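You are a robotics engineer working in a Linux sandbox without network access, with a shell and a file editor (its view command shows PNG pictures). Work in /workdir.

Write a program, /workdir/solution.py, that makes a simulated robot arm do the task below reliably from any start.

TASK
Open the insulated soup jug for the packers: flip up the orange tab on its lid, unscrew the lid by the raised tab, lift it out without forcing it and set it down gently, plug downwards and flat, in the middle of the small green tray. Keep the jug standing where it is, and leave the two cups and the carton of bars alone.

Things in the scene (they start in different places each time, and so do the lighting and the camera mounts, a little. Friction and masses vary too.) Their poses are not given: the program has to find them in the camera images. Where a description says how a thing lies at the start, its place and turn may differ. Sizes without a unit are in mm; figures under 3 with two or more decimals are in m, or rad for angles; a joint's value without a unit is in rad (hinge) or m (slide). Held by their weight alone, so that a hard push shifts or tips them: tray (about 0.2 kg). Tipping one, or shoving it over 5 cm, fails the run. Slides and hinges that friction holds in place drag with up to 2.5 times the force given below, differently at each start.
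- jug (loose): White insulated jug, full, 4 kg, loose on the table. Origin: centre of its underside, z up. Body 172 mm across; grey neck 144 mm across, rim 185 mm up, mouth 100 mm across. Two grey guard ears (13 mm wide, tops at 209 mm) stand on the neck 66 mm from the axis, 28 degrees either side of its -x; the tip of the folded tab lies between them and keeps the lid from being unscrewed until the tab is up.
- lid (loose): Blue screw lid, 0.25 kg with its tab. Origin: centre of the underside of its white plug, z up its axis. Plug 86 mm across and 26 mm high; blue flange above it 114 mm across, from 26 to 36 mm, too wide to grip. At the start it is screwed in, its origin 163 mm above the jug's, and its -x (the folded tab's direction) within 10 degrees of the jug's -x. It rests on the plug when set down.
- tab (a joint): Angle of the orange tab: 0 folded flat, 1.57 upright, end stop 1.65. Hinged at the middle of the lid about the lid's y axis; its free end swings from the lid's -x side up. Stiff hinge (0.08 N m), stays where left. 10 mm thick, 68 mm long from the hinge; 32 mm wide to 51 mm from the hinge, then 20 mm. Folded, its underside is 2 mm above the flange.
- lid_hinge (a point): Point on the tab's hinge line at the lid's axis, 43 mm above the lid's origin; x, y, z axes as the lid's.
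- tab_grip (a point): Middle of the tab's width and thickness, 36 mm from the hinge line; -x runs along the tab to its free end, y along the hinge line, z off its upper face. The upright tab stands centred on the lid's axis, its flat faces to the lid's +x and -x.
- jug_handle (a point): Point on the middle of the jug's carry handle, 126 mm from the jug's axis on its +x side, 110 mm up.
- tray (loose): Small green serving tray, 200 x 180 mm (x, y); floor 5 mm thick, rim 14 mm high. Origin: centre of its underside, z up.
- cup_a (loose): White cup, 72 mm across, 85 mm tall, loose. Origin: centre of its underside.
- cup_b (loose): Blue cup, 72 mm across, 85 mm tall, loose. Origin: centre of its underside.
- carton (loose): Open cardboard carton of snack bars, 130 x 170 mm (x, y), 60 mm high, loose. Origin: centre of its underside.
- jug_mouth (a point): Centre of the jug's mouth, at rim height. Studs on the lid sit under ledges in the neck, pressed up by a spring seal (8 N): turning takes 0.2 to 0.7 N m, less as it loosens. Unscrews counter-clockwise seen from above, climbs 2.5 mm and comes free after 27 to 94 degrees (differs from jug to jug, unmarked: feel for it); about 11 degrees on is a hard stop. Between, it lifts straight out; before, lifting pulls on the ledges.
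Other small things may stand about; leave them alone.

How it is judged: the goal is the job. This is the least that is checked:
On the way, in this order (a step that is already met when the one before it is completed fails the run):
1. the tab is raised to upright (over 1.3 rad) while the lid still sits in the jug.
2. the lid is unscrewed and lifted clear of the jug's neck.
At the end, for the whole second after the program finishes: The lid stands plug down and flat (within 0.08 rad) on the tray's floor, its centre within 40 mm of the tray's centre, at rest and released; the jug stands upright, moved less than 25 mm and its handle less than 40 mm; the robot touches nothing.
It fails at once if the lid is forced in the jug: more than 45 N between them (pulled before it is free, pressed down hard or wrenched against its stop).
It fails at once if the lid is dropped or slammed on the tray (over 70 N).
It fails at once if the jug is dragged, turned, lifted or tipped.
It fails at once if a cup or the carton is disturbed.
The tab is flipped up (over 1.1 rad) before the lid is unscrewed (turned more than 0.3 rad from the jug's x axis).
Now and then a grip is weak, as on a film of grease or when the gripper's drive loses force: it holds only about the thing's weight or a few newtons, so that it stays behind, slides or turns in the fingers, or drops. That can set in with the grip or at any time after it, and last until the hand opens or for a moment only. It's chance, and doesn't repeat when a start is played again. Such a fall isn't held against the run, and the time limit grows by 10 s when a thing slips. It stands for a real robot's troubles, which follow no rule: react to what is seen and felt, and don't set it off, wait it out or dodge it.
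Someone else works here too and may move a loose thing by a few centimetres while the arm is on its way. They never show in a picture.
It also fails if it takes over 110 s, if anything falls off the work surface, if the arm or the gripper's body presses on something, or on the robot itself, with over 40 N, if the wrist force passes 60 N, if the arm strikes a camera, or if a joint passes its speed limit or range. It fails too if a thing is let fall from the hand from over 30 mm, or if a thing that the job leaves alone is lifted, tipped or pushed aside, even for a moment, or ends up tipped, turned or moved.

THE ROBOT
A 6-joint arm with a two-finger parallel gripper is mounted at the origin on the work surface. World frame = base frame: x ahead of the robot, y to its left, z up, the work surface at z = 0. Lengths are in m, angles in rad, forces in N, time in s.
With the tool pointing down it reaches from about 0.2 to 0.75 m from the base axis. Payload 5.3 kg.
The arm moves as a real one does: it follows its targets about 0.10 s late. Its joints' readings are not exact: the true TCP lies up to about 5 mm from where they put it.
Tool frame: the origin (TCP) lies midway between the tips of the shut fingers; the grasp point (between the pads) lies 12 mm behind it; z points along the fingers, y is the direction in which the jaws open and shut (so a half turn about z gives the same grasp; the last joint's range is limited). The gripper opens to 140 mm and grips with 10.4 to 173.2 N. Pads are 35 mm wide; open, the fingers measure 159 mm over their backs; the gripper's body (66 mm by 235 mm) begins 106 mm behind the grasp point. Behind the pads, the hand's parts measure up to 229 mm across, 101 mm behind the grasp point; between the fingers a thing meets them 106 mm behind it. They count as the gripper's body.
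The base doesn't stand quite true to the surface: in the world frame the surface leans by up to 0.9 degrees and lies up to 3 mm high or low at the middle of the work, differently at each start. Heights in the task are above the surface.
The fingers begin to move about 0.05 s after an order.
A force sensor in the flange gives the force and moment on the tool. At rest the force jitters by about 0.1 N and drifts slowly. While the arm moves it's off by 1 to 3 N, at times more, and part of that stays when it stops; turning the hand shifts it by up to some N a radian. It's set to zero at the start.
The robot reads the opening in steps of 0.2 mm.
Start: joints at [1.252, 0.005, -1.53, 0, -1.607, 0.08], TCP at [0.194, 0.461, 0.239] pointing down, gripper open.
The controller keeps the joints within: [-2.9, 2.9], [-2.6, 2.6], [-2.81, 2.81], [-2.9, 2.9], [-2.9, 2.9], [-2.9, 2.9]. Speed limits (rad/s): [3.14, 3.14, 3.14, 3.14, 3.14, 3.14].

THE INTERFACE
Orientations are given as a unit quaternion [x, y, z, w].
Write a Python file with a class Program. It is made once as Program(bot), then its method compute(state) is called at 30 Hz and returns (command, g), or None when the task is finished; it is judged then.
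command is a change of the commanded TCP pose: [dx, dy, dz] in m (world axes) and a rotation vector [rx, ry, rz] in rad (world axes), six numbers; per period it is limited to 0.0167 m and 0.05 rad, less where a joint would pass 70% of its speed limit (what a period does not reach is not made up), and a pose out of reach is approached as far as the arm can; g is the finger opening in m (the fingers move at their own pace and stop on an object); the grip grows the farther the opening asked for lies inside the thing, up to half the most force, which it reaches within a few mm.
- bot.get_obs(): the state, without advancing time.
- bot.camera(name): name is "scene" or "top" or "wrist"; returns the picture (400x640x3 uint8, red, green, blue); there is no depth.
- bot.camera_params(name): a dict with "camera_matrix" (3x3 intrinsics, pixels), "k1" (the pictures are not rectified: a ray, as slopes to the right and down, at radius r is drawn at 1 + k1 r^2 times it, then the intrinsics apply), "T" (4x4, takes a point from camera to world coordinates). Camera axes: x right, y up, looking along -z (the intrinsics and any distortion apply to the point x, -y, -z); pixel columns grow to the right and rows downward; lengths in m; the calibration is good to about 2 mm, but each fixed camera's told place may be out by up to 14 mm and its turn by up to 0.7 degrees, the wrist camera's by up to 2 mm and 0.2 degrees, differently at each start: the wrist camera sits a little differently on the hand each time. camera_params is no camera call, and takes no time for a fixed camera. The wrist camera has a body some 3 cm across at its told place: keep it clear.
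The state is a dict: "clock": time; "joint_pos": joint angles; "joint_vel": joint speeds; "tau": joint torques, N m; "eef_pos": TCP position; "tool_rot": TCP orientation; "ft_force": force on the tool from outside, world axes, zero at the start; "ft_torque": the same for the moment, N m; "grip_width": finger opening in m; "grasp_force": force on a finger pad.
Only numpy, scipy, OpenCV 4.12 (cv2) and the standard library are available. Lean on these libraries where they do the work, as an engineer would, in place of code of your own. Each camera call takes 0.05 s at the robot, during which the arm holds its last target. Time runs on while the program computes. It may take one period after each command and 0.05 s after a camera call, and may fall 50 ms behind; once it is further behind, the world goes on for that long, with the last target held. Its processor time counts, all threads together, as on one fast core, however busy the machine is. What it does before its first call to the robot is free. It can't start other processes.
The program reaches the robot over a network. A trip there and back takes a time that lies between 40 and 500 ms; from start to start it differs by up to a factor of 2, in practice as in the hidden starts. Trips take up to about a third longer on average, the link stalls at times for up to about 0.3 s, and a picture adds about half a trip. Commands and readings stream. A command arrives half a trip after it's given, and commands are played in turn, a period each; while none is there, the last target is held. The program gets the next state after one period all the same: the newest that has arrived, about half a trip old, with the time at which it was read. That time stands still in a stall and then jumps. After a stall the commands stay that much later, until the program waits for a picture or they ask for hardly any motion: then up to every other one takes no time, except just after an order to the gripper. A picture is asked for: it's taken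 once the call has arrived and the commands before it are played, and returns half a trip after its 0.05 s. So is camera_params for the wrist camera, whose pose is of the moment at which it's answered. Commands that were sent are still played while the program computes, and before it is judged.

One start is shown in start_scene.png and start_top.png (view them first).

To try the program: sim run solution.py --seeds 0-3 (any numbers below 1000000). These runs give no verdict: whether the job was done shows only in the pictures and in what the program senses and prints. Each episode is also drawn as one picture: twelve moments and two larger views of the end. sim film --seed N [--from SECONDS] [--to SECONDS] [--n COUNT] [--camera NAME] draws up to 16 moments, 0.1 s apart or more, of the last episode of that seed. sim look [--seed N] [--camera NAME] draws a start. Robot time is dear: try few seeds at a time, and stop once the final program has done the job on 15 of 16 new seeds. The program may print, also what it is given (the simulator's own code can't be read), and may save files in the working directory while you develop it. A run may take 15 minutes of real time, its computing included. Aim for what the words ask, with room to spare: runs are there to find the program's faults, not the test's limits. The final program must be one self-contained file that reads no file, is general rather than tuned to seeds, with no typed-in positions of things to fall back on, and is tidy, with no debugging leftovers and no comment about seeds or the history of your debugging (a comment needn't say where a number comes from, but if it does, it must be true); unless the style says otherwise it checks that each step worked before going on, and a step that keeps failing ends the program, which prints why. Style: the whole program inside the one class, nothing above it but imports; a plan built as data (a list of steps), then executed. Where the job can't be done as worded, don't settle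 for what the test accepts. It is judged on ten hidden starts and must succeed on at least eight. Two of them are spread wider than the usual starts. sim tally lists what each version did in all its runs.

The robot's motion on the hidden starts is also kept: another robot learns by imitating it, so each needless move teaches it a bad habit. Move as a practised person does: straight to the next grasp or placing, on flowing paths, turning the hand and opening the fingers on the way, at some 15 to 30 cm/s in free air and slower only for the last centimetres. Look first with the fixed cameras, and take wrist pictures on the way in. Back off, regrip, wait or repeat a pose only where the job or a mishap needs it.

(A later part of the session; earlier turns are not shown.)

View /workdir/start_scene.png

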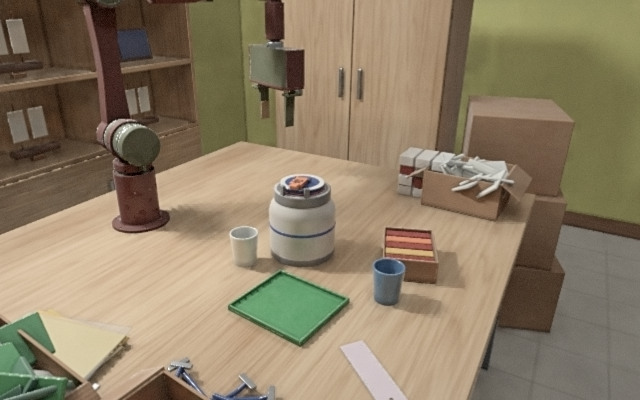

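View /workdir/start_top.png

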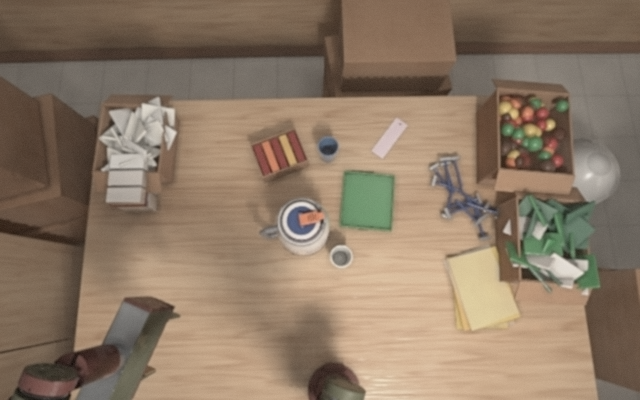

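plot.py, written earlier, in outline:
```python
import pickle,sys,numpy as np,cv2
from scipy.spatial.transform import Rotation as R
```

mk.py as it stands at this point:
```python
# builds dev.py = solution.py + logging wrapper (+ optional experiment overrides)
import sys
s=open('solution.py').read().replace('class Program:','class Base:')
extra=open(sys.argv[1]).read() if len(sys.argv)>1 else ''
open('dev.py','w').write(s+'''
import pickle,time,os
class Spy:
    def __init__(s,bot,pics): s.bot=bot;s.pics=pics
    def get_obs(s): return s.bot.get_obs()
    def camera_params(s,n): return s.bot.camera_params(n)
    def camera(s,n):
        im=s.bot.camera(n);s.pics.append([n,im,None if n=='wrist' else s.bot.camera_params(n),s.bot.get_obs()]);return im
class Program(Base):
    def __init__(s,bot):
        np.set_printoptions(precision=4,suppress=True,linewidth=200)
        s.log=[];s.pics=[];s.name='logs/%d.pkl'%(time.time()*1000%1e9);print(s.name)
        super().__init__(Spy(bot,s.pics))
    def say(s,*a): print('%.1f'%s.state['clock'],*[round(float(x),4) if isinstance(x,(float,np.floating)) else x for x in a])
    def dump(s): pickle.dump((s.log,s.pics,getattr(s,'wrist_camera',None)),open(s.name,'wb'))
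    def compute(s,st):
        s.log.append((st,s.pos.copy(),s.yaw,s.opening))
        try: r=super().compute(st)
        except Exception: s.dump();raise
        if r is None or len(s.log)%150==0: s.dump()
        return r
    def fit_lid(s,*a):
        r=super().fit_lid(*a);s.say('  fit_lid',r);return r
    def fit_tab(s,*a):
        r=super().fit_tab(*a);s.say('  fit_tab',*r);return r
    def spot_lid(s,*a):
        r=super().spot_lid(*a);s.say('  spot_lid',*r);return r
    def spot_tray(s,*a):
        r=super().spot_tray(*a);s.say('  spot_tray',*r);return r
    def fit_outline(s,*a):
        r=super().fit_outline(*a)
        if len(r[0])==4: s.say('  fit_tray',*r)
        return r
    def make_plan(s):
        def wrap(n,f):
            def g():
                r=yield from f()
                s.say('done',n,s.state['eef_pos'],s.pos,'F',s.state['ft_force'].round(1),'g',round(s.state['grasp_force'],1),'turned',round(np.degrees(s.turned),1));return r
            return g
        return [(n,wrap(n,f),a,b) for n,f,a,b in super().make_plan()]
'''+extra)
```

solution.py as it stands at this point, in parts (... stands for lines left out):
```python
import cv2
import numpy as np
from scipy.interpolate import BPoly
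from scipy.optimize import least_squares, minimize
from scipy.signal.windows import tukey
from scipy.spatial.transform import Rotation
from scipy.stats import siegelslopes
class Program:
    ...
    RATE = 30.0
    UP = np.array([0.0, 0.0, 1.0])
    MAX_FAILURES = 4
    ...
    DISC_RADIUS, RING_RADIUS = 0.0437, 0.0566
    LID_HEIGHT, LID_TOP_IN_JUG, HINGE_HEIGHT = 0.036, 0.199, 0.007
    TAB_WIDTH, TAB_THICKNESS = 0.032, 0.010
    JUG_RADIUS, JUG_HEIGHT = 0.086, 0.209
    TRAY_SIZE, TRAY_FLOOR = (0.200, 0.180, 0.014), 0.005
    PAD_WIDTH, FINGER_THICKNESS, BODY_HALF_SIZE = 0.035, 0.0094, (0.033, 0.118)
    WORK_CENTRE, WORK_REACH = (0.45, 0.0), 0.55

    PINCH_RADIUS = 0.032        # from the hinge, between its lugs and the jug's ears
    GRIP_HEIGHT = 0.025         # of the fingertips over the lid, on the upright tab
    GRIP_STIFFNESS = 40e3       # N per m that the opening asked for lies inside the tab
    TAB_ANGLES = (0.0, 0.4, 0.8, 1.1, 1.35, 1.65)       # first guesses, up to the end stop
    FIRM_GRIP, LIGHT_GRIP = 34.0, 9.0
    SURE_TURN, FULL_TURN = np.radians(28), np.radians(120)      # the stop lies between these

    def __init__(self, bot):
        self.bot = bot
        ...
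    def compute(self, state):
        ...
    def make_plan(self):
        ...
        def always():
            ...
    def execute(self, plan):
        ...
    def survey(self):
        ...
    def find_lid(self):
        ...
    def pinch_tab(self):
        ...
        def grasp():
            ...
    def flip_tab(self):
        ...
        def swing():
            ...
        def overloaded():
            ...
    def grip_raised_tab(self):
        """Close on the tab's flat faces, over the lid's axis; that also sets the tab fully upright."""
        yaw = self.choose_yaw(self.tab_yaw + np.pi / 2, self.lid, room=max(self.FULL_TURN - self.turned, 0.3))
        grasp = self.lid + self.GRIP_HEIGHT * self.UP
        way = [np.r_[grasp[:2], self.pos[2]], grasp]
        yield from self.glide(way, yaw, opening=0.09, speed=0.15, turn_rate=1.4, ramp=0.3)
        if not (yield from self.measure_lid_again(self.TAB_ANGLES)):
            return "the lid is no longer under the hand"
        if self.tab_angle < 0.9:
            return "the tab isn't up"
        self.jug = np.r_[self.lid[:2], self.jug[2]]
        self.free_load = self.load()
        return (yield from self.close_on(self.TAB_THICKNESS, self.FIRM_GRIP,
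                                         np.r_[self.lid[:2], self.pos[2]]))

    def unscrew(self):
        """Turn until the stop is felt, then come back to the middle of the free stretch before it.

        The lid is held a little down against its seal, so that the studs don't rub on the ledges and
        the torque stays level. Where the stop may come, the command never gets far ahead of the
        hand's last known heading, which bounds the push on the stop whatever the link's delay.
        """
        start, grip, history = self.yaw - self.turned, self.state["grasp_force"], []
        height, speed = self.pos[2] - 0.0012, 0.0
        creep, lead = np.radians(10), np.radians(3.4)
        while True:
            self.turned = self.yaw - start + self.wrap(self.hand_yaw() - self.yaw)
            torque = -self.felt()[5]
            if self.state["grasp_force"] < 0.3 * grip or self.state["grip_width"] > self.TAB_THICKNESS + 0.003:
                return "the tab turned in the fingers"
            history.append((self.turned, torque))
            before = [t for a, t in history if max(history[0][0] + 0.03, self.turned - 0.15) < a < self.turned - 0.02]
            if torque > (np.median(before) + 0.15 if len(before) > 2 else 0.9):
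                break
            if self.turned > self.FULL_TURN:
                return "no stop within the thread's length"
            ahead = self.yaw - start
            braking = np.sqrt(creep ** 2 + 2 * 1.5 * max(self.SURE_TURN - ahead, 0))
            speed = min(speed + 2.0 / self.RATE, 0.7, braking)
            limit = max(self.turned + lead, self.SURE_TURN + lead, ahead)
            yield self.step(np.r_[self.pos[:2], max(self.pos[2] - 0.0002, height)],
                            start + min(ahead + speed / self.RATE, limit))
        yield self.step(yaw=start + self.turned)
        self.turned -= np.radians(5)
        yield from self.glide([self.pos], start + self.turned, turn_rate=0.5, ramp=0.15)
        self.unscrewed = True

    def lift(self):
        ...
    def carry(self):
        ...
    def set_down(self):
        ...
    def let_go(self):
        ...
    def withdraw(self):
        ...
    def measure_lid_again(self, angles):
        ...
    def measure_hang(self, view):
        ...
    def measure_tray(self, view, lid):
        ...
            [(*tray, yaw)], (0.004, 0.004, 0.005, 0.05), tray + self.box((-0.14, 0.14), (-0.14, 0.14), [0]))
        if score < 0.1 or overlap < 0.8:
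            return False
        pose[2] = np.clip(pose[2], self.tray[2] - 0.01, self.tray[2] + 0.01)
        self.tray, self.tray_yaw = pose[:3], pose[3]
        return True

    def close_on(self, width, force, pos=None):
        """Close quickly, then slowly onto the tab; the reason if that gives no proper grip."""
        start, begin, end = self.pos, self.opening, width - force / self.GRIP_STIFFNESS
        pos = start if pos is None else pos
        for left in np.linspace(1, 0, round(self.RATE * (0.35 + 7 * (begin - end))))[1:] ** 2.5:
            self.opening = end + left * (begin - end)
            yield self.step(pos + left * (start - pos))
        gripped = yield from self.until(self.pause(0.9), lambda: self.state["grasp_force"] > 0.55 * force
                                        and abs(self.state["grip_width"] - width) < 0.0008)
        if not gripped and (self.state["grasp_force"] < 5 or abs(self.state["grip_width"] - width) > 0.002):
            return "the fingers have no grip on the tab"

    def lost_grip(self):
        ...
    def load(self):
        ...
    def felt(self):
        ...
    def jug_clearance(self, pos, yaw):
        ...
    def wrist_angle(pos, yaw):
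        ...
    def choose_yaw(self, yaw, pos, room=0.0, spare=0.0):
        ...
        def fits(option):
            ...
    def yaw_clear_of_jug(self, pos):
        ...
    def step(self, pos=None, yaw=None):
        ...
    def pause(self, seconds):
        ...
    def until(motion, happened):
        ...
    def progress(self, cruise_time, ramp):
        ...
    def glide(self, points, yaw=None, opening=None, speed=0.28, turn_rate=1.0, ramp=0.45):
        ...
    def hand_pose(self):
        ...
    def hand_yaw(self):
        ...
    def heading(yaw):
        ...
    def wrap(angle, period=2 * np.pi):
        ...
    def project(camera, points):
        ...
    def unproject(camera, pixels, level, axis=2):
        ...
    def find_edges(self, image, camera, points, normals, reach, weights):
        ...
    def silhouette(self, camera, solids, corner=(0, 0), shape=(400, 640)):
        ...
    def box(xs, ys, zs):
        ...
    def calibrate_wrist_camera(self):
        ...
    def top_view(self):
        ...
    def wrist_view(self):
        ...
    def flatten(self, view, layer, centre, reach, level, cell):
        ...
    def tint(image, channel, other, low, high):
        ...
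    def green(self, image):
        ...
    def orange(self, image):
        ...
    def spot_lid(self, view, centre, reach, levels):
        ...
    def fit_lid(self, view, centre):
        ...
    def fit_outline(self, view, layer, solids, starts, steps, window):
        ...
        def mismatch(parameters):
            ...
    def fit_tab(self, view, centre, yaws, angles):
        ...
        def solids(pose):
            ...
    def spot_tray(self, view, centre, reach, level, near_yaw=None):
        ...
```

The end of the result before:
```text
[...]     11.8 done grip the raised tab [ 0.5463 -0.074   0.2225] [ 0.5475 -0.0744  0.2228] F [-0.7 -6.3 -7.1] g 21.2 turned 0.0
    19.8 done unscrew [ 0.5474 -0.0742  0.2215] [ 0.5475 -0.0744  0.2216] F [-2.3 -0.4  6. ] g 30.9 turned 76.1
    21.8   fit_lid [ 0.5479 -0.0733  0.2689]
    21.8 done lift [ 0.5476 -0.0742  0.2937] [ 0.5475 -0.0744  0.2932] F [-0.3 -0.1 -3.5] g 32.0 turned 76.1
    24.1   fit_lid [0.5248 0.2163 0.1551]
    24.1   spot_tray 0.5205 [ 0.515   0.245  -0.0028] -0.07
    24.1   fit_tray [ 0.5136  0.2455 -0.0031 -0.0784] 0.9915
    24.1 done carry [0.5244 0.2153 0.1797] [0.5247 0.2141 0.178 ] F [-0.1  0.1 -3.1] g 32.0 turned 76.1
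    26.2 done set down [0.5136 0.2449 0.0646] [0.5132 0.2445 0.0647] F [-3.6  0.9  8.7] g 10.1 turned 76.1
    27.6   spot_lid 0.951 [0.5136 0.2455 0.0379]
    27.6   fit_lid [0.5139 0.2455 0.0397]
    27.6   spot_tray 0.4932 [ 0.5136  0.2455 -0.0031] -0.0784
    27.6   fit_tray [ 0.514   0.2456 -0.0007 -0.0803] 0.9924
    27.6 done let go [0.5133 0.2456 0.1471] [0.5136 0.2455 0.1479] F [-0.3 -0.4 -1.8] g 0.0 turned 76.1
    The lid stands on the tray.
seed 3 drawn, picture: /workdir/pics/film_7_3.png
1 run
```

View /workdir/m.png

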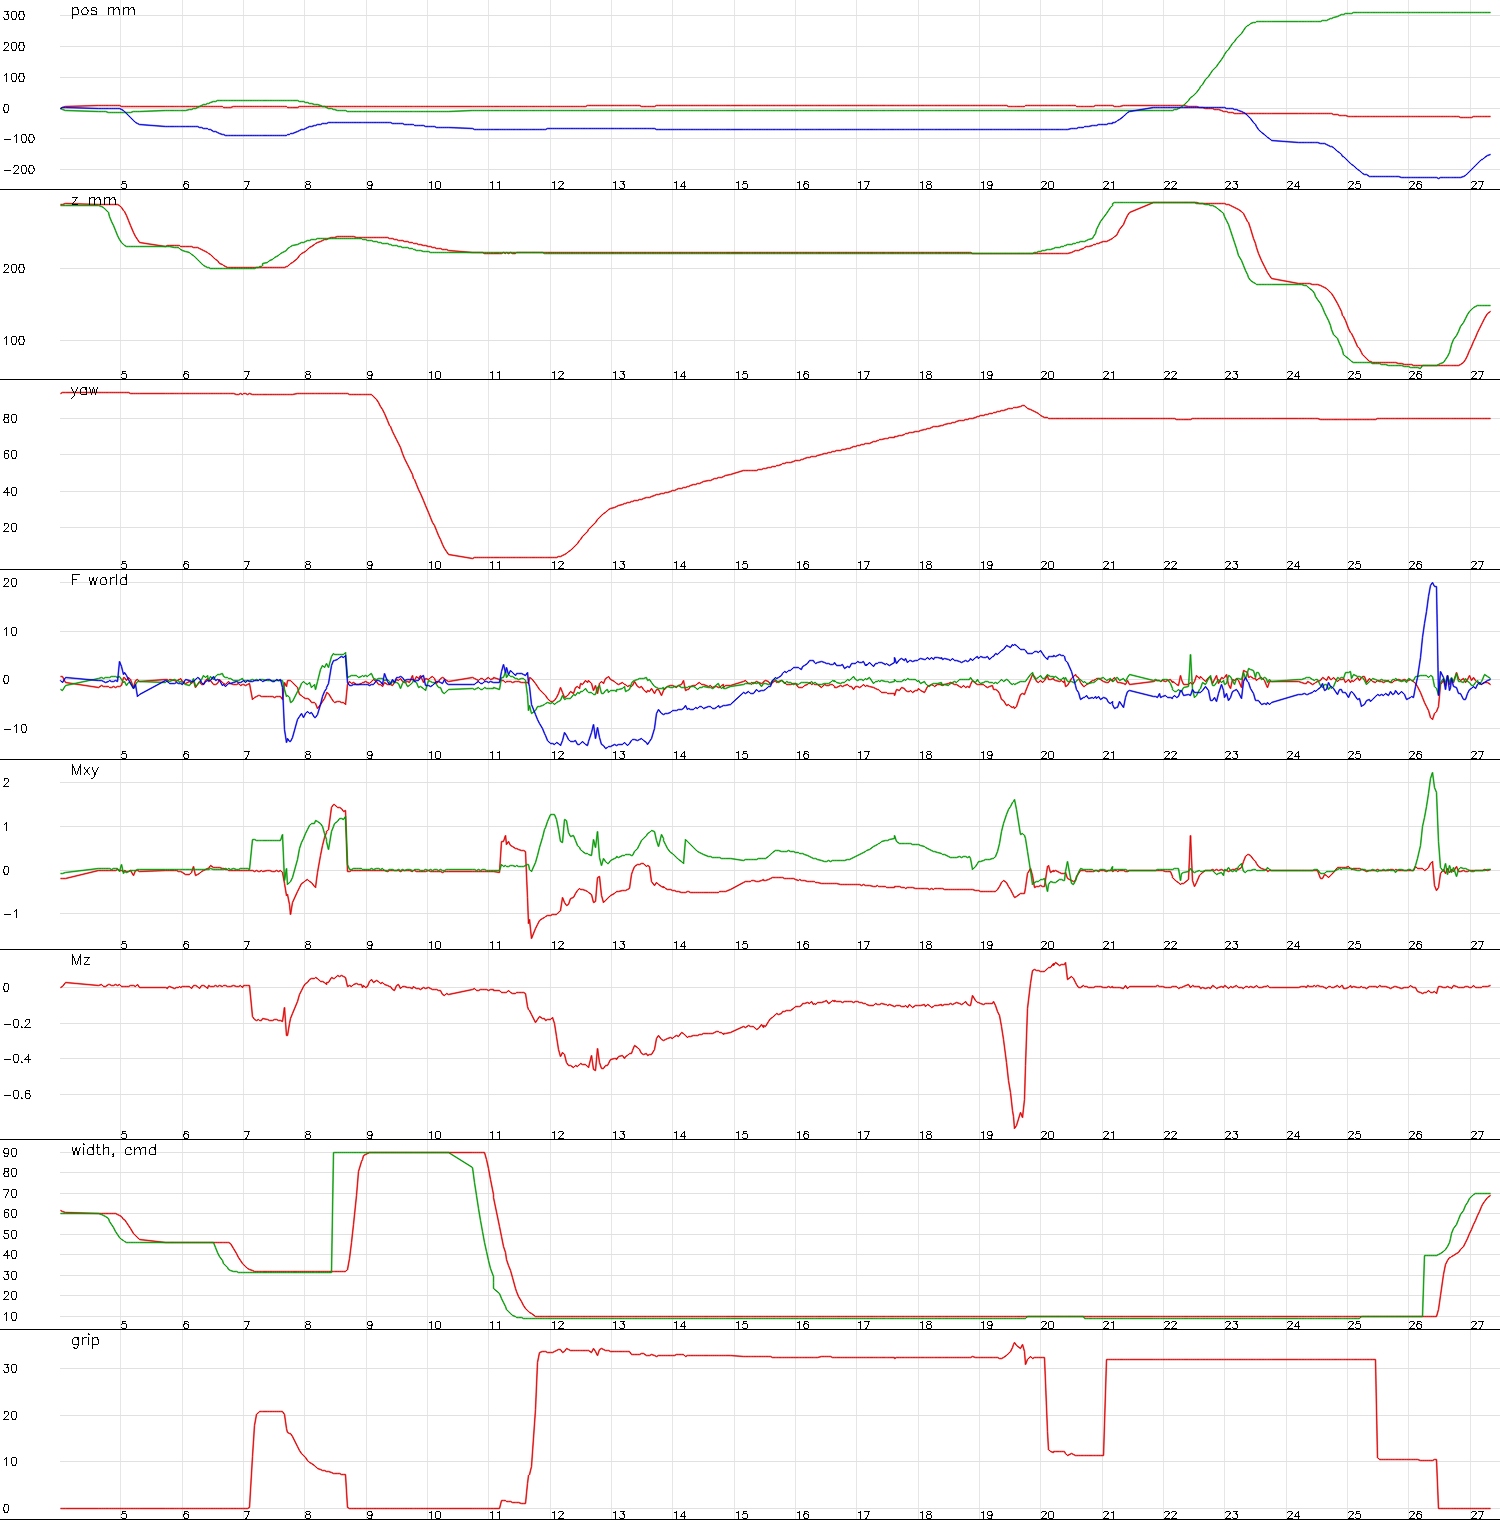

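```bash
cd /workdir; cat > ed.py <<'E'
s=open('solution.py').read()
def rep(a,b):
    global s
    assert s.count(a)==1,(s.count(a),a)
    s=s.replace(a,b)
def save(): open('solution.py','w').write(s)
E
python3 - <<'E'
from ed import *
rep("""        grasp = self.lid + self.GRIP_HEIGHT * self.UP
        way = [np.r_[grasp[:2], self.pos[2]], grasp]
""","""        above = self.lid + (self.GRIP_HEIGHT + 0.005) * self.UP
        way = [np.r_[above[:2], self.pos[2]], above]
""")
rep("""        return (yield from self.close_on(self.TAB_THICKNESS, self.FIRM_GRIP,
                                         np.r_[self.lid[:2], self.pos[2]]))
""","""        grasp = np.r_[self.lid[:2], self.pos[2] - 0.002]
        return (yield from self.close_on(self.TAB_THICKNESS, self.FIRM_GRIP, grasp, self.SINK_SPEED))
""")
rep("""    def close_on(self, width, force, pos=None):
        \"\"\"Close quickly, then slowly onto the tab; the reason if that gives no proper grip.\"\"\"
""","""    def close_on(self, width, force, pos=None, sink=0.0):
        \"\"\"Close quickly, then slowly onto the tab; the reason if that gives no proper grip.

        Meanwhile the hand may shift to pos and keep sinking, so that it can't come to pull on the lid.
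        \"\"\"
""")
rep("""        for left in np.linspace(1, 0, round(self.RATE * (0.35 + 7 * (begin - end))))[1:] ** 2.5:
            self.opening = end + left * (begin - end)
            yield self.step(pos + left * (start - pos))
        gripped = yield from self.until(self.pause(0.9), lambda: self.state["grasp_force"] > 0.55 * force
                                        and abs(self.state["grip_width"] - width) < 0.0008)
        if not gripped and (self.state["grasp_force"] < 5 or abs(self.state["grip_width"] - width) > 0.002):
""","""        closing = round(self.RATE * (0.35 + 7 * (begin - end)))
        for period in range(1, closing + round(0.9 * self.RATE)):
            left = max(1 - period / closing, 0) ** 2.5
            self.opening = end + left * (begin - end)
            sunk = sink * min(period / self.RATE, closing / self.RATE + 0.4)
            yield self.step(pos + left * (start - pos) - sunk * self.UP)
            if left == 0 and self.state["grasp_force"] > 0.55 * force and self.state["grip_width"] < width + 0.0008:
                break
        if self.state["grasp_force"] < 5 or abs(self.state["grip_width"] - width) > 0.002:
""")
rep("height, speed = self.pos[2] - 0.0012, 0.0","lowest, speed = self.pos[2] - 0.003, 0.0")
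rep("""            speed = min(speed + 2.0 / self.RATE, 0.7, braking)
""","""            push = self.felt()[2]
            height = max(self.pos[2] - self.SINK_SPEED / self.RATE * (push < 2.5), lowest)
            speed = 0.0 if push < -4 and height > lowest else min(speed + 2.0 / self.RATE, 0.7, braking)
""")
rep("""            yield self.step(np.r_[self.pos[:2], max(self.pos[2] - 0.0002, height)],
                            start + min(ahead + speed / self.RATE, limit))""","""            yield self.step(np.r_[self.pos[:2], height], start + min(ahead + speed / self.RATE, limit))""")
rep("GRIP_STIFFNESS = 40e3 ","GRIP_STIFFNESS = 37e3 ")
rep("34.0, 9.0\n","32.0, 7.0\n    SINK_SPEED = 0.003\n")
save()
m=open('mk.py').read()
m=m.replace("        if r is None or len(s.log)%150==0: s.dump()","        if r is None: s.bot.camera('top');s.dump()")
open('mk.py','w').write(m)
E
cat > sheet.py <<'E'
import pickle,sys,glob,os,cv2,numpy as np
from plot import chart
from scipy.spatial.transform import Rotation as R
from solution import Program as P
n=int(sys.argv[1]);fs=sys.argv[2:] or sorted(glob.glob('logs/*'),key=os.path.getmtime)[-n:];rows=[]
for f in fs:
    log,pics,wc=pickle.load(open(f,'rb'));g=lambda k:np.array([l[0][k] for l in log]);t=g('clock')
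    c=chart(t,[(f+' F',g('ft_force')),('Mz',g('ft_torque')[:,2]),('grip',g('grasp_force'))],W=1200,H=110)
    tops=[p for p in pics if p[0]=='top'];a,b=[cv2.resize(p[1][110:330,170:490,::-1],(480,330)) for p in (tops[0],tops[-1])]
    rows.append(np.hstack([c,cv2.addWeighted(a,.5,b,.5,0)]))
cv2.imwrite('m.png',np.vstack(rows))
E
python3 mk.py; sim run dev.py --seeds 3-6 | grep -v -e spot_ -e 'done survey'; python3 sheet.py 4
```

View /workdir/m.png

```text
seed 3: ran (28.51 s, 0.79 s of it while the program computed)
  peaks (forces smoothed over 0.04 s; joint_speed as a share of its limit): {'wrist_N': 14.14, 'joint_speed': 0.43}; upsets: ['tray was moved 25 mm at 22.3 s']
  printed:
    logs/221005112.pkl
    0.4   fit_tab 1.6471 0.0 0.6773
    4.3   fit_lid [ 0.5453 -0.0744  0.1964]
    4.3   fit_tab 1.6212 0.0 0.9523
    4.3 done find the lid [ 0.548  -0.0783  0.29  ] [ 0.548 -0.079  0.289] F [-1.  -0.1 -0.3] g 0.0 turned 0.0
    5.5   fit_lid [ 0.546  -0.0732  0.1978]
    5.5   fit_tab 1.6285 0.0 0.9592
    6.9 done pinch the tab [ 0.5442 -0.0408  0.2014] [ 0.5441 -0.0413  0.2008] F [-3.4  0.4  0.5] g 13.2 turned 0.0
    8.5 done flip the tab [ 0.5469 -0.0758  0.2451] [ 0.5461 -0.0761  0.2422] F [-1.3  0.2 -1. ] g 0.0 turned 0.0
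    10.5   fit_lid [ 0.5474 -0.074   0.1958]
    10.5   fit_tab 1.5931 1.2562 0.9102
    11.7 done grip the raised tab [ 0.5478 -0.0738  0.2247] [ 0.5474 -0.074   0.2223] F [-0.6 -4.5  2.6] g 27.1 turned 0.0
    19.0 done unscrew [ 0.5476 -0.0738  0.2234] [ 0.5474 -0.074   0.2223] F [-3.   0.9  6. ] g 32.5 turned 70.6
    20.9   fit_lid [ 0.5474 -0.075   0.2665]
    20.9 done lift [ 0.5475 -0.0744  0.2939] [ 0.5474 -0.074   0.2934] F [ 0.1 -0.2 -3.6] g 32.5 turned 70.6
    23.2   fit_lid [0.5251 0.2154 0.1551]
    23.2   fit_tray [ 0.5136  0.2458 -0.003  -0.0776] 0.9917
    23.2 done carry [0.5252 0.2159 0.1823] [0.525  0.2156 0.1808] F [ 0.2  0.3 -3.1] g 32.5 turned 70.6
    25.2 done set down [0.5135 0.2472 0.0673] [0.5136 0.2463 0.0673] F [-3.1  0.   7.5] g 6.4 turned 70.6
    26.7   fit_lid [0.5137 0.2463 0.0396]
    26.7   fit_tray [ 0.5141  0.2455 -0.0007 -0.0802] 0.9923
    26.7 done let go [0.5129 0.2468 0.1474] [0.5136 0.2458 0.148 ] F [ 0.2  0.3 -0.8] g 0.0 turned 70.6
    The lid stands on the tray.
seed 4: ran (29.06 s, 1.07 s of it while the program computed)
  peaks (forces smoothed over 0.04 s; joint_speed as a share of its limit): {'wrist_N': 14.57, 'joint_speed': 0.43}
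  printed:
    logs/221004827.pkl
    0.4   fit_tab 3.5164 0.0 0.7397
    4.0   fit_lid [0.5527 0.1215 0.2033]
    4.0   fit_tab 3.5555 0.0 0.9126
    4.0 done find the lid [0.5419 0.1285 0.2896] [0.542 0.128 0.289] F [-0.5  3.4 -0. ] g 0.0 turned 0.0
    5.2   fit_lid [0.5529 0.122  0.2043]
    5.2   fit_tab 3.5535 0.0 0.9422
    6.5 done pinch the tab [0.5238 0.1089 0.208 ] [0.5236 0.1091 0.2073] F [-0.8  4.1  0.1] g 11.9 turned 0.0
    8.1 done flip the tab [0.5558 0.1235 0.2496] [0.5555 0.1231 0.2487] F [ 0.9  2.9 -0.2] g 0.0 turned 0.0
    10.1   fit_lid [0.5536 0.1218 0.2041]
    10.1   fit_tab 3.5391 1.2281 0.606
    11.2 done grip the raised tab [0.5535 0.1228 0.2312] [0.5536 0.1218 0.2291] F [1.2 4.3 4.9] g 22.6 turned 0.0
    19.5 done unscrew [0.5538 0.122  0.2304] [0.5536 0.1218 0.2291] F [-0.3  2.5  6.5] g 32.5 turned 81.1
    21.4   fit_lid [0.554  0.122  0.2737]
    21.4 done lift [0.5537 0.122  0.3008] [0.5536 0.1218 0.3003] F [-0.2  3.4 -2.7] g 32.5 turned 81.1
    24.0   fit_lid [ 0.4849 -0.2656  0.1624]
    24.0   fit_tray [ 0.4946 -0.2799  0.0019 -0.0729] 0.9905
    24.0 done carry [ 0.4842 -0.2657  0.1891] [ 0.4847 -0.265   0.1873] F [-0.4  3.4 -2.2] g 32.5 turned 81.1
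    25.8 done set down [ 0.4944 -0.2802  0.0745] [ 0.494  -0.28    0.0745] F [-3.3  5.2 13. ] g 7.2 turned 81.1
    27.2   fit_lid [ 0.4948 -0.2804  0.0481]
    27.2   fit_tray [ 0.4949 -0.2797  0.0046 -0.0739] 0.9896
    27.2 done let go [ 0.4941 -0.28    0.1522] [ 0.4946 -0.2799  0.1529] F [0.4 3.6 0.5] g 0.0 turned 81.1
    The lid stands on the tray.
seed 5: ran (33.47 s, 1.03 s of it while the program computed)
  peaks (forces smoothed over 0.04 s; joint_speed as a share of its limit): {'wrist_N': 14.02, 'joint_speed': 0.43}
  printed:
    logs/221004874.pkl
    0.6   fit_tab 0.818 0.0 0.7869
    5.0   fit_lid [ 0.5005 -0.2059  0.1955]
    5.0   fit_tab 0.8699 0.0 0.941
    5.0 done find the lid [ 0.4969 -0.1984  0.2897] [ 0.497 -0.199  0.289] F [ 0.8  0.2 -0.4] g 0.0 turned 0.0
    6.2   fit_lid [ 0.5003 -0.2056  0.1955]
    6.2   fit_tab 0.8764 0.0 0.945
    7.9 done pinch the tab [ 0.521  -0.1807  0.1989] [ 0.5208 -0.181   0.1985] F [ 1.1  0.2 -0.1] g 13.0 turned 0.0
    9.6 done flip the tab [ 0.499  -0.208   0.2414] [ 0.4985 -0.2078  0.2399] F [ 0.4  0.4 -0.7] g 0.0 turned 0.0
    11.6   fit_lid [ 0.5001 -0.2066  0.1954]
    11.6   fit_tab 0.8602 1.1919 0.8952
    12.8 done grip the raised tab [ 0.4999 -0.2063  0.2229] [ 0.5001 -0.2066  0.2202] F [ 2.8 -4.2  5.3] g 22.8 turned 0.0
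    22.7 done unscrew [ 0.5006 -0.2064  0.222 ] [ 0.5001 -0.2066  0.2202] F [-0.8  3.1  7.4] g 32.3 turned 91.2
    24.8   fit_lid [ 0.5005 -0.2057  0.2664]
    24.8 done lift [ 0.5002 -0.2064  0.2929] [ 0.5001 -0.2066  0.2925] F [ 1.2 -0.6 -3.4] g 32.5 turned 91.2
    27.9   fit_lid [0.5051 0.2754 0.154 ]
    27.9   fit_tray [ 0.5055  0.2733  0.0017 -0.1088] 0.9887
    27.9 done carry [0.5047 0.2746 0.1801] [0.5047 0.2743 0.179 ] F [ 0.9 -0.1 -3. ] g 32.5 turned 91.2
    30.0 done set down [0.5053 0.2729 0.0712] [0.505  0.2725 0.0713] F [-0.8 -0.6  4.5] g 8.1 turned 91.2
    31.6   fit_lid [0.5062 0.2734 0.0437]
    31.6   fit_tray [ 0.5059  0.2735  0.004  -0.1081] 0.9912
    31.6 done let go [0.5054 0.273  0.1521] [0.5055 0.2733 0.1527] F [ 0.7 -0.7 -0.3] g 0.0 turned 91.2
    The lid stands on the tray.
seed 6: ran (30.47 s, 1.21 s of it while the program computed)
  peaks (forces smoothed over 0.04 s; joint_speed as a share of its limit): {'wrist_N': 14.28, 'joint_speed': 0.43}
  printed:
    logs/221004880.pkl
    0.3   fit_tab 5.8094 0.0 0.5934
    3.6   fit_lid [0.5529 0.1884 0.2025]
    3.6   fit_tab 5.7781 0.0 0.8307
    3.6 done find the lid [0.551  0.1915 0.2902] [0.551 0.191 0.289] F [ 1.7 -5.9  0.1] g 0.0 turned 0.0
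    4.8   fit_lid [0.5533 0.1887 0.2038]
    4.8   fit_tab 5.7801 0.0 0.8564
    6.3 done pinch the tab [0.5818 0.1735 0.2076] [0.5813 0.1733 0.2068] F [ 2.2 -6.8  2.4] g 11.5 turned 0.0
    7.8 done flip the tab [0.5515 0.1905 0.2485] [0.5508 0.1901 0.2482] F [ 2.1 -5.1  0.1] g 0.0 turned 0.0
    9.7   fit_lid [0.5521 0.189  0.2036]
    9.7   fit_tab 5.8664 1.1483 0.7019
    10.8 done grip the raised tab [0.5522 0.1882 0.2299] [0.5521 0.189  0.2286] F [-5.7 -5.8  5.5] g 19.1 turned 0.0
    21.2 done unscrew [0.5529 0.1884 0.2291] [0.5521 0.189  0.2286] F [ 1.9 -5.6  6.6] g 32.5 turned 98.1
    23.0   fit_lid [0.5521 0.1891 0.2733]
    23.0 done lift [0.5523 0.189  0.2999] [0.5521 0.189  0.2995] F [ 1.8 -5.3 -2.5] g 32.5 turned 98.1
    25.2   fit_lid [ 0.5052 -0.0949  0.1604]
    25.2   fit_tray [ 0.5063 -0.0976  0.0015 -0.0392] 0.9904
    25.2 done carry [ 0.5052 -0.0949  0.1863] [ 0.5053 -0.0951  0.1861] F [ 1.5 -4.7 -1.7] g 32.5 turned 98.1
    27.3 done set down [ 0.5068 -0.0971  0.0715] [ 0.5062 -0.0976  0.0715] F [ 0.2 -3.3  9. ] g 7.3 turned 98.1
    28.6   fit_lid [ 0.5063 -0.0971  0.0453]
    28.6   fit_tray [ 0.5064 -0.0973  0.0029 -0.0387] 0.992
    28.6 done let go [ 0.506  -0.097   0.1518] [ 0.5063 -0.0976  0.1525] F [ 1.9 -5.3 -1.1] g 0.0 turned 98.1
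    The lid stands on the tray.
seed 3 drawn, picture: /workdir/pics/film_11_3.png
seed 4 drawn, picture: /workdir/pics/film_11_4.png
seed 5 drawn, picture: /workdir/pics/film_11_5.png
seed 6 drawn, picture: /workdir/pics/film_11_6.png
4 run
```

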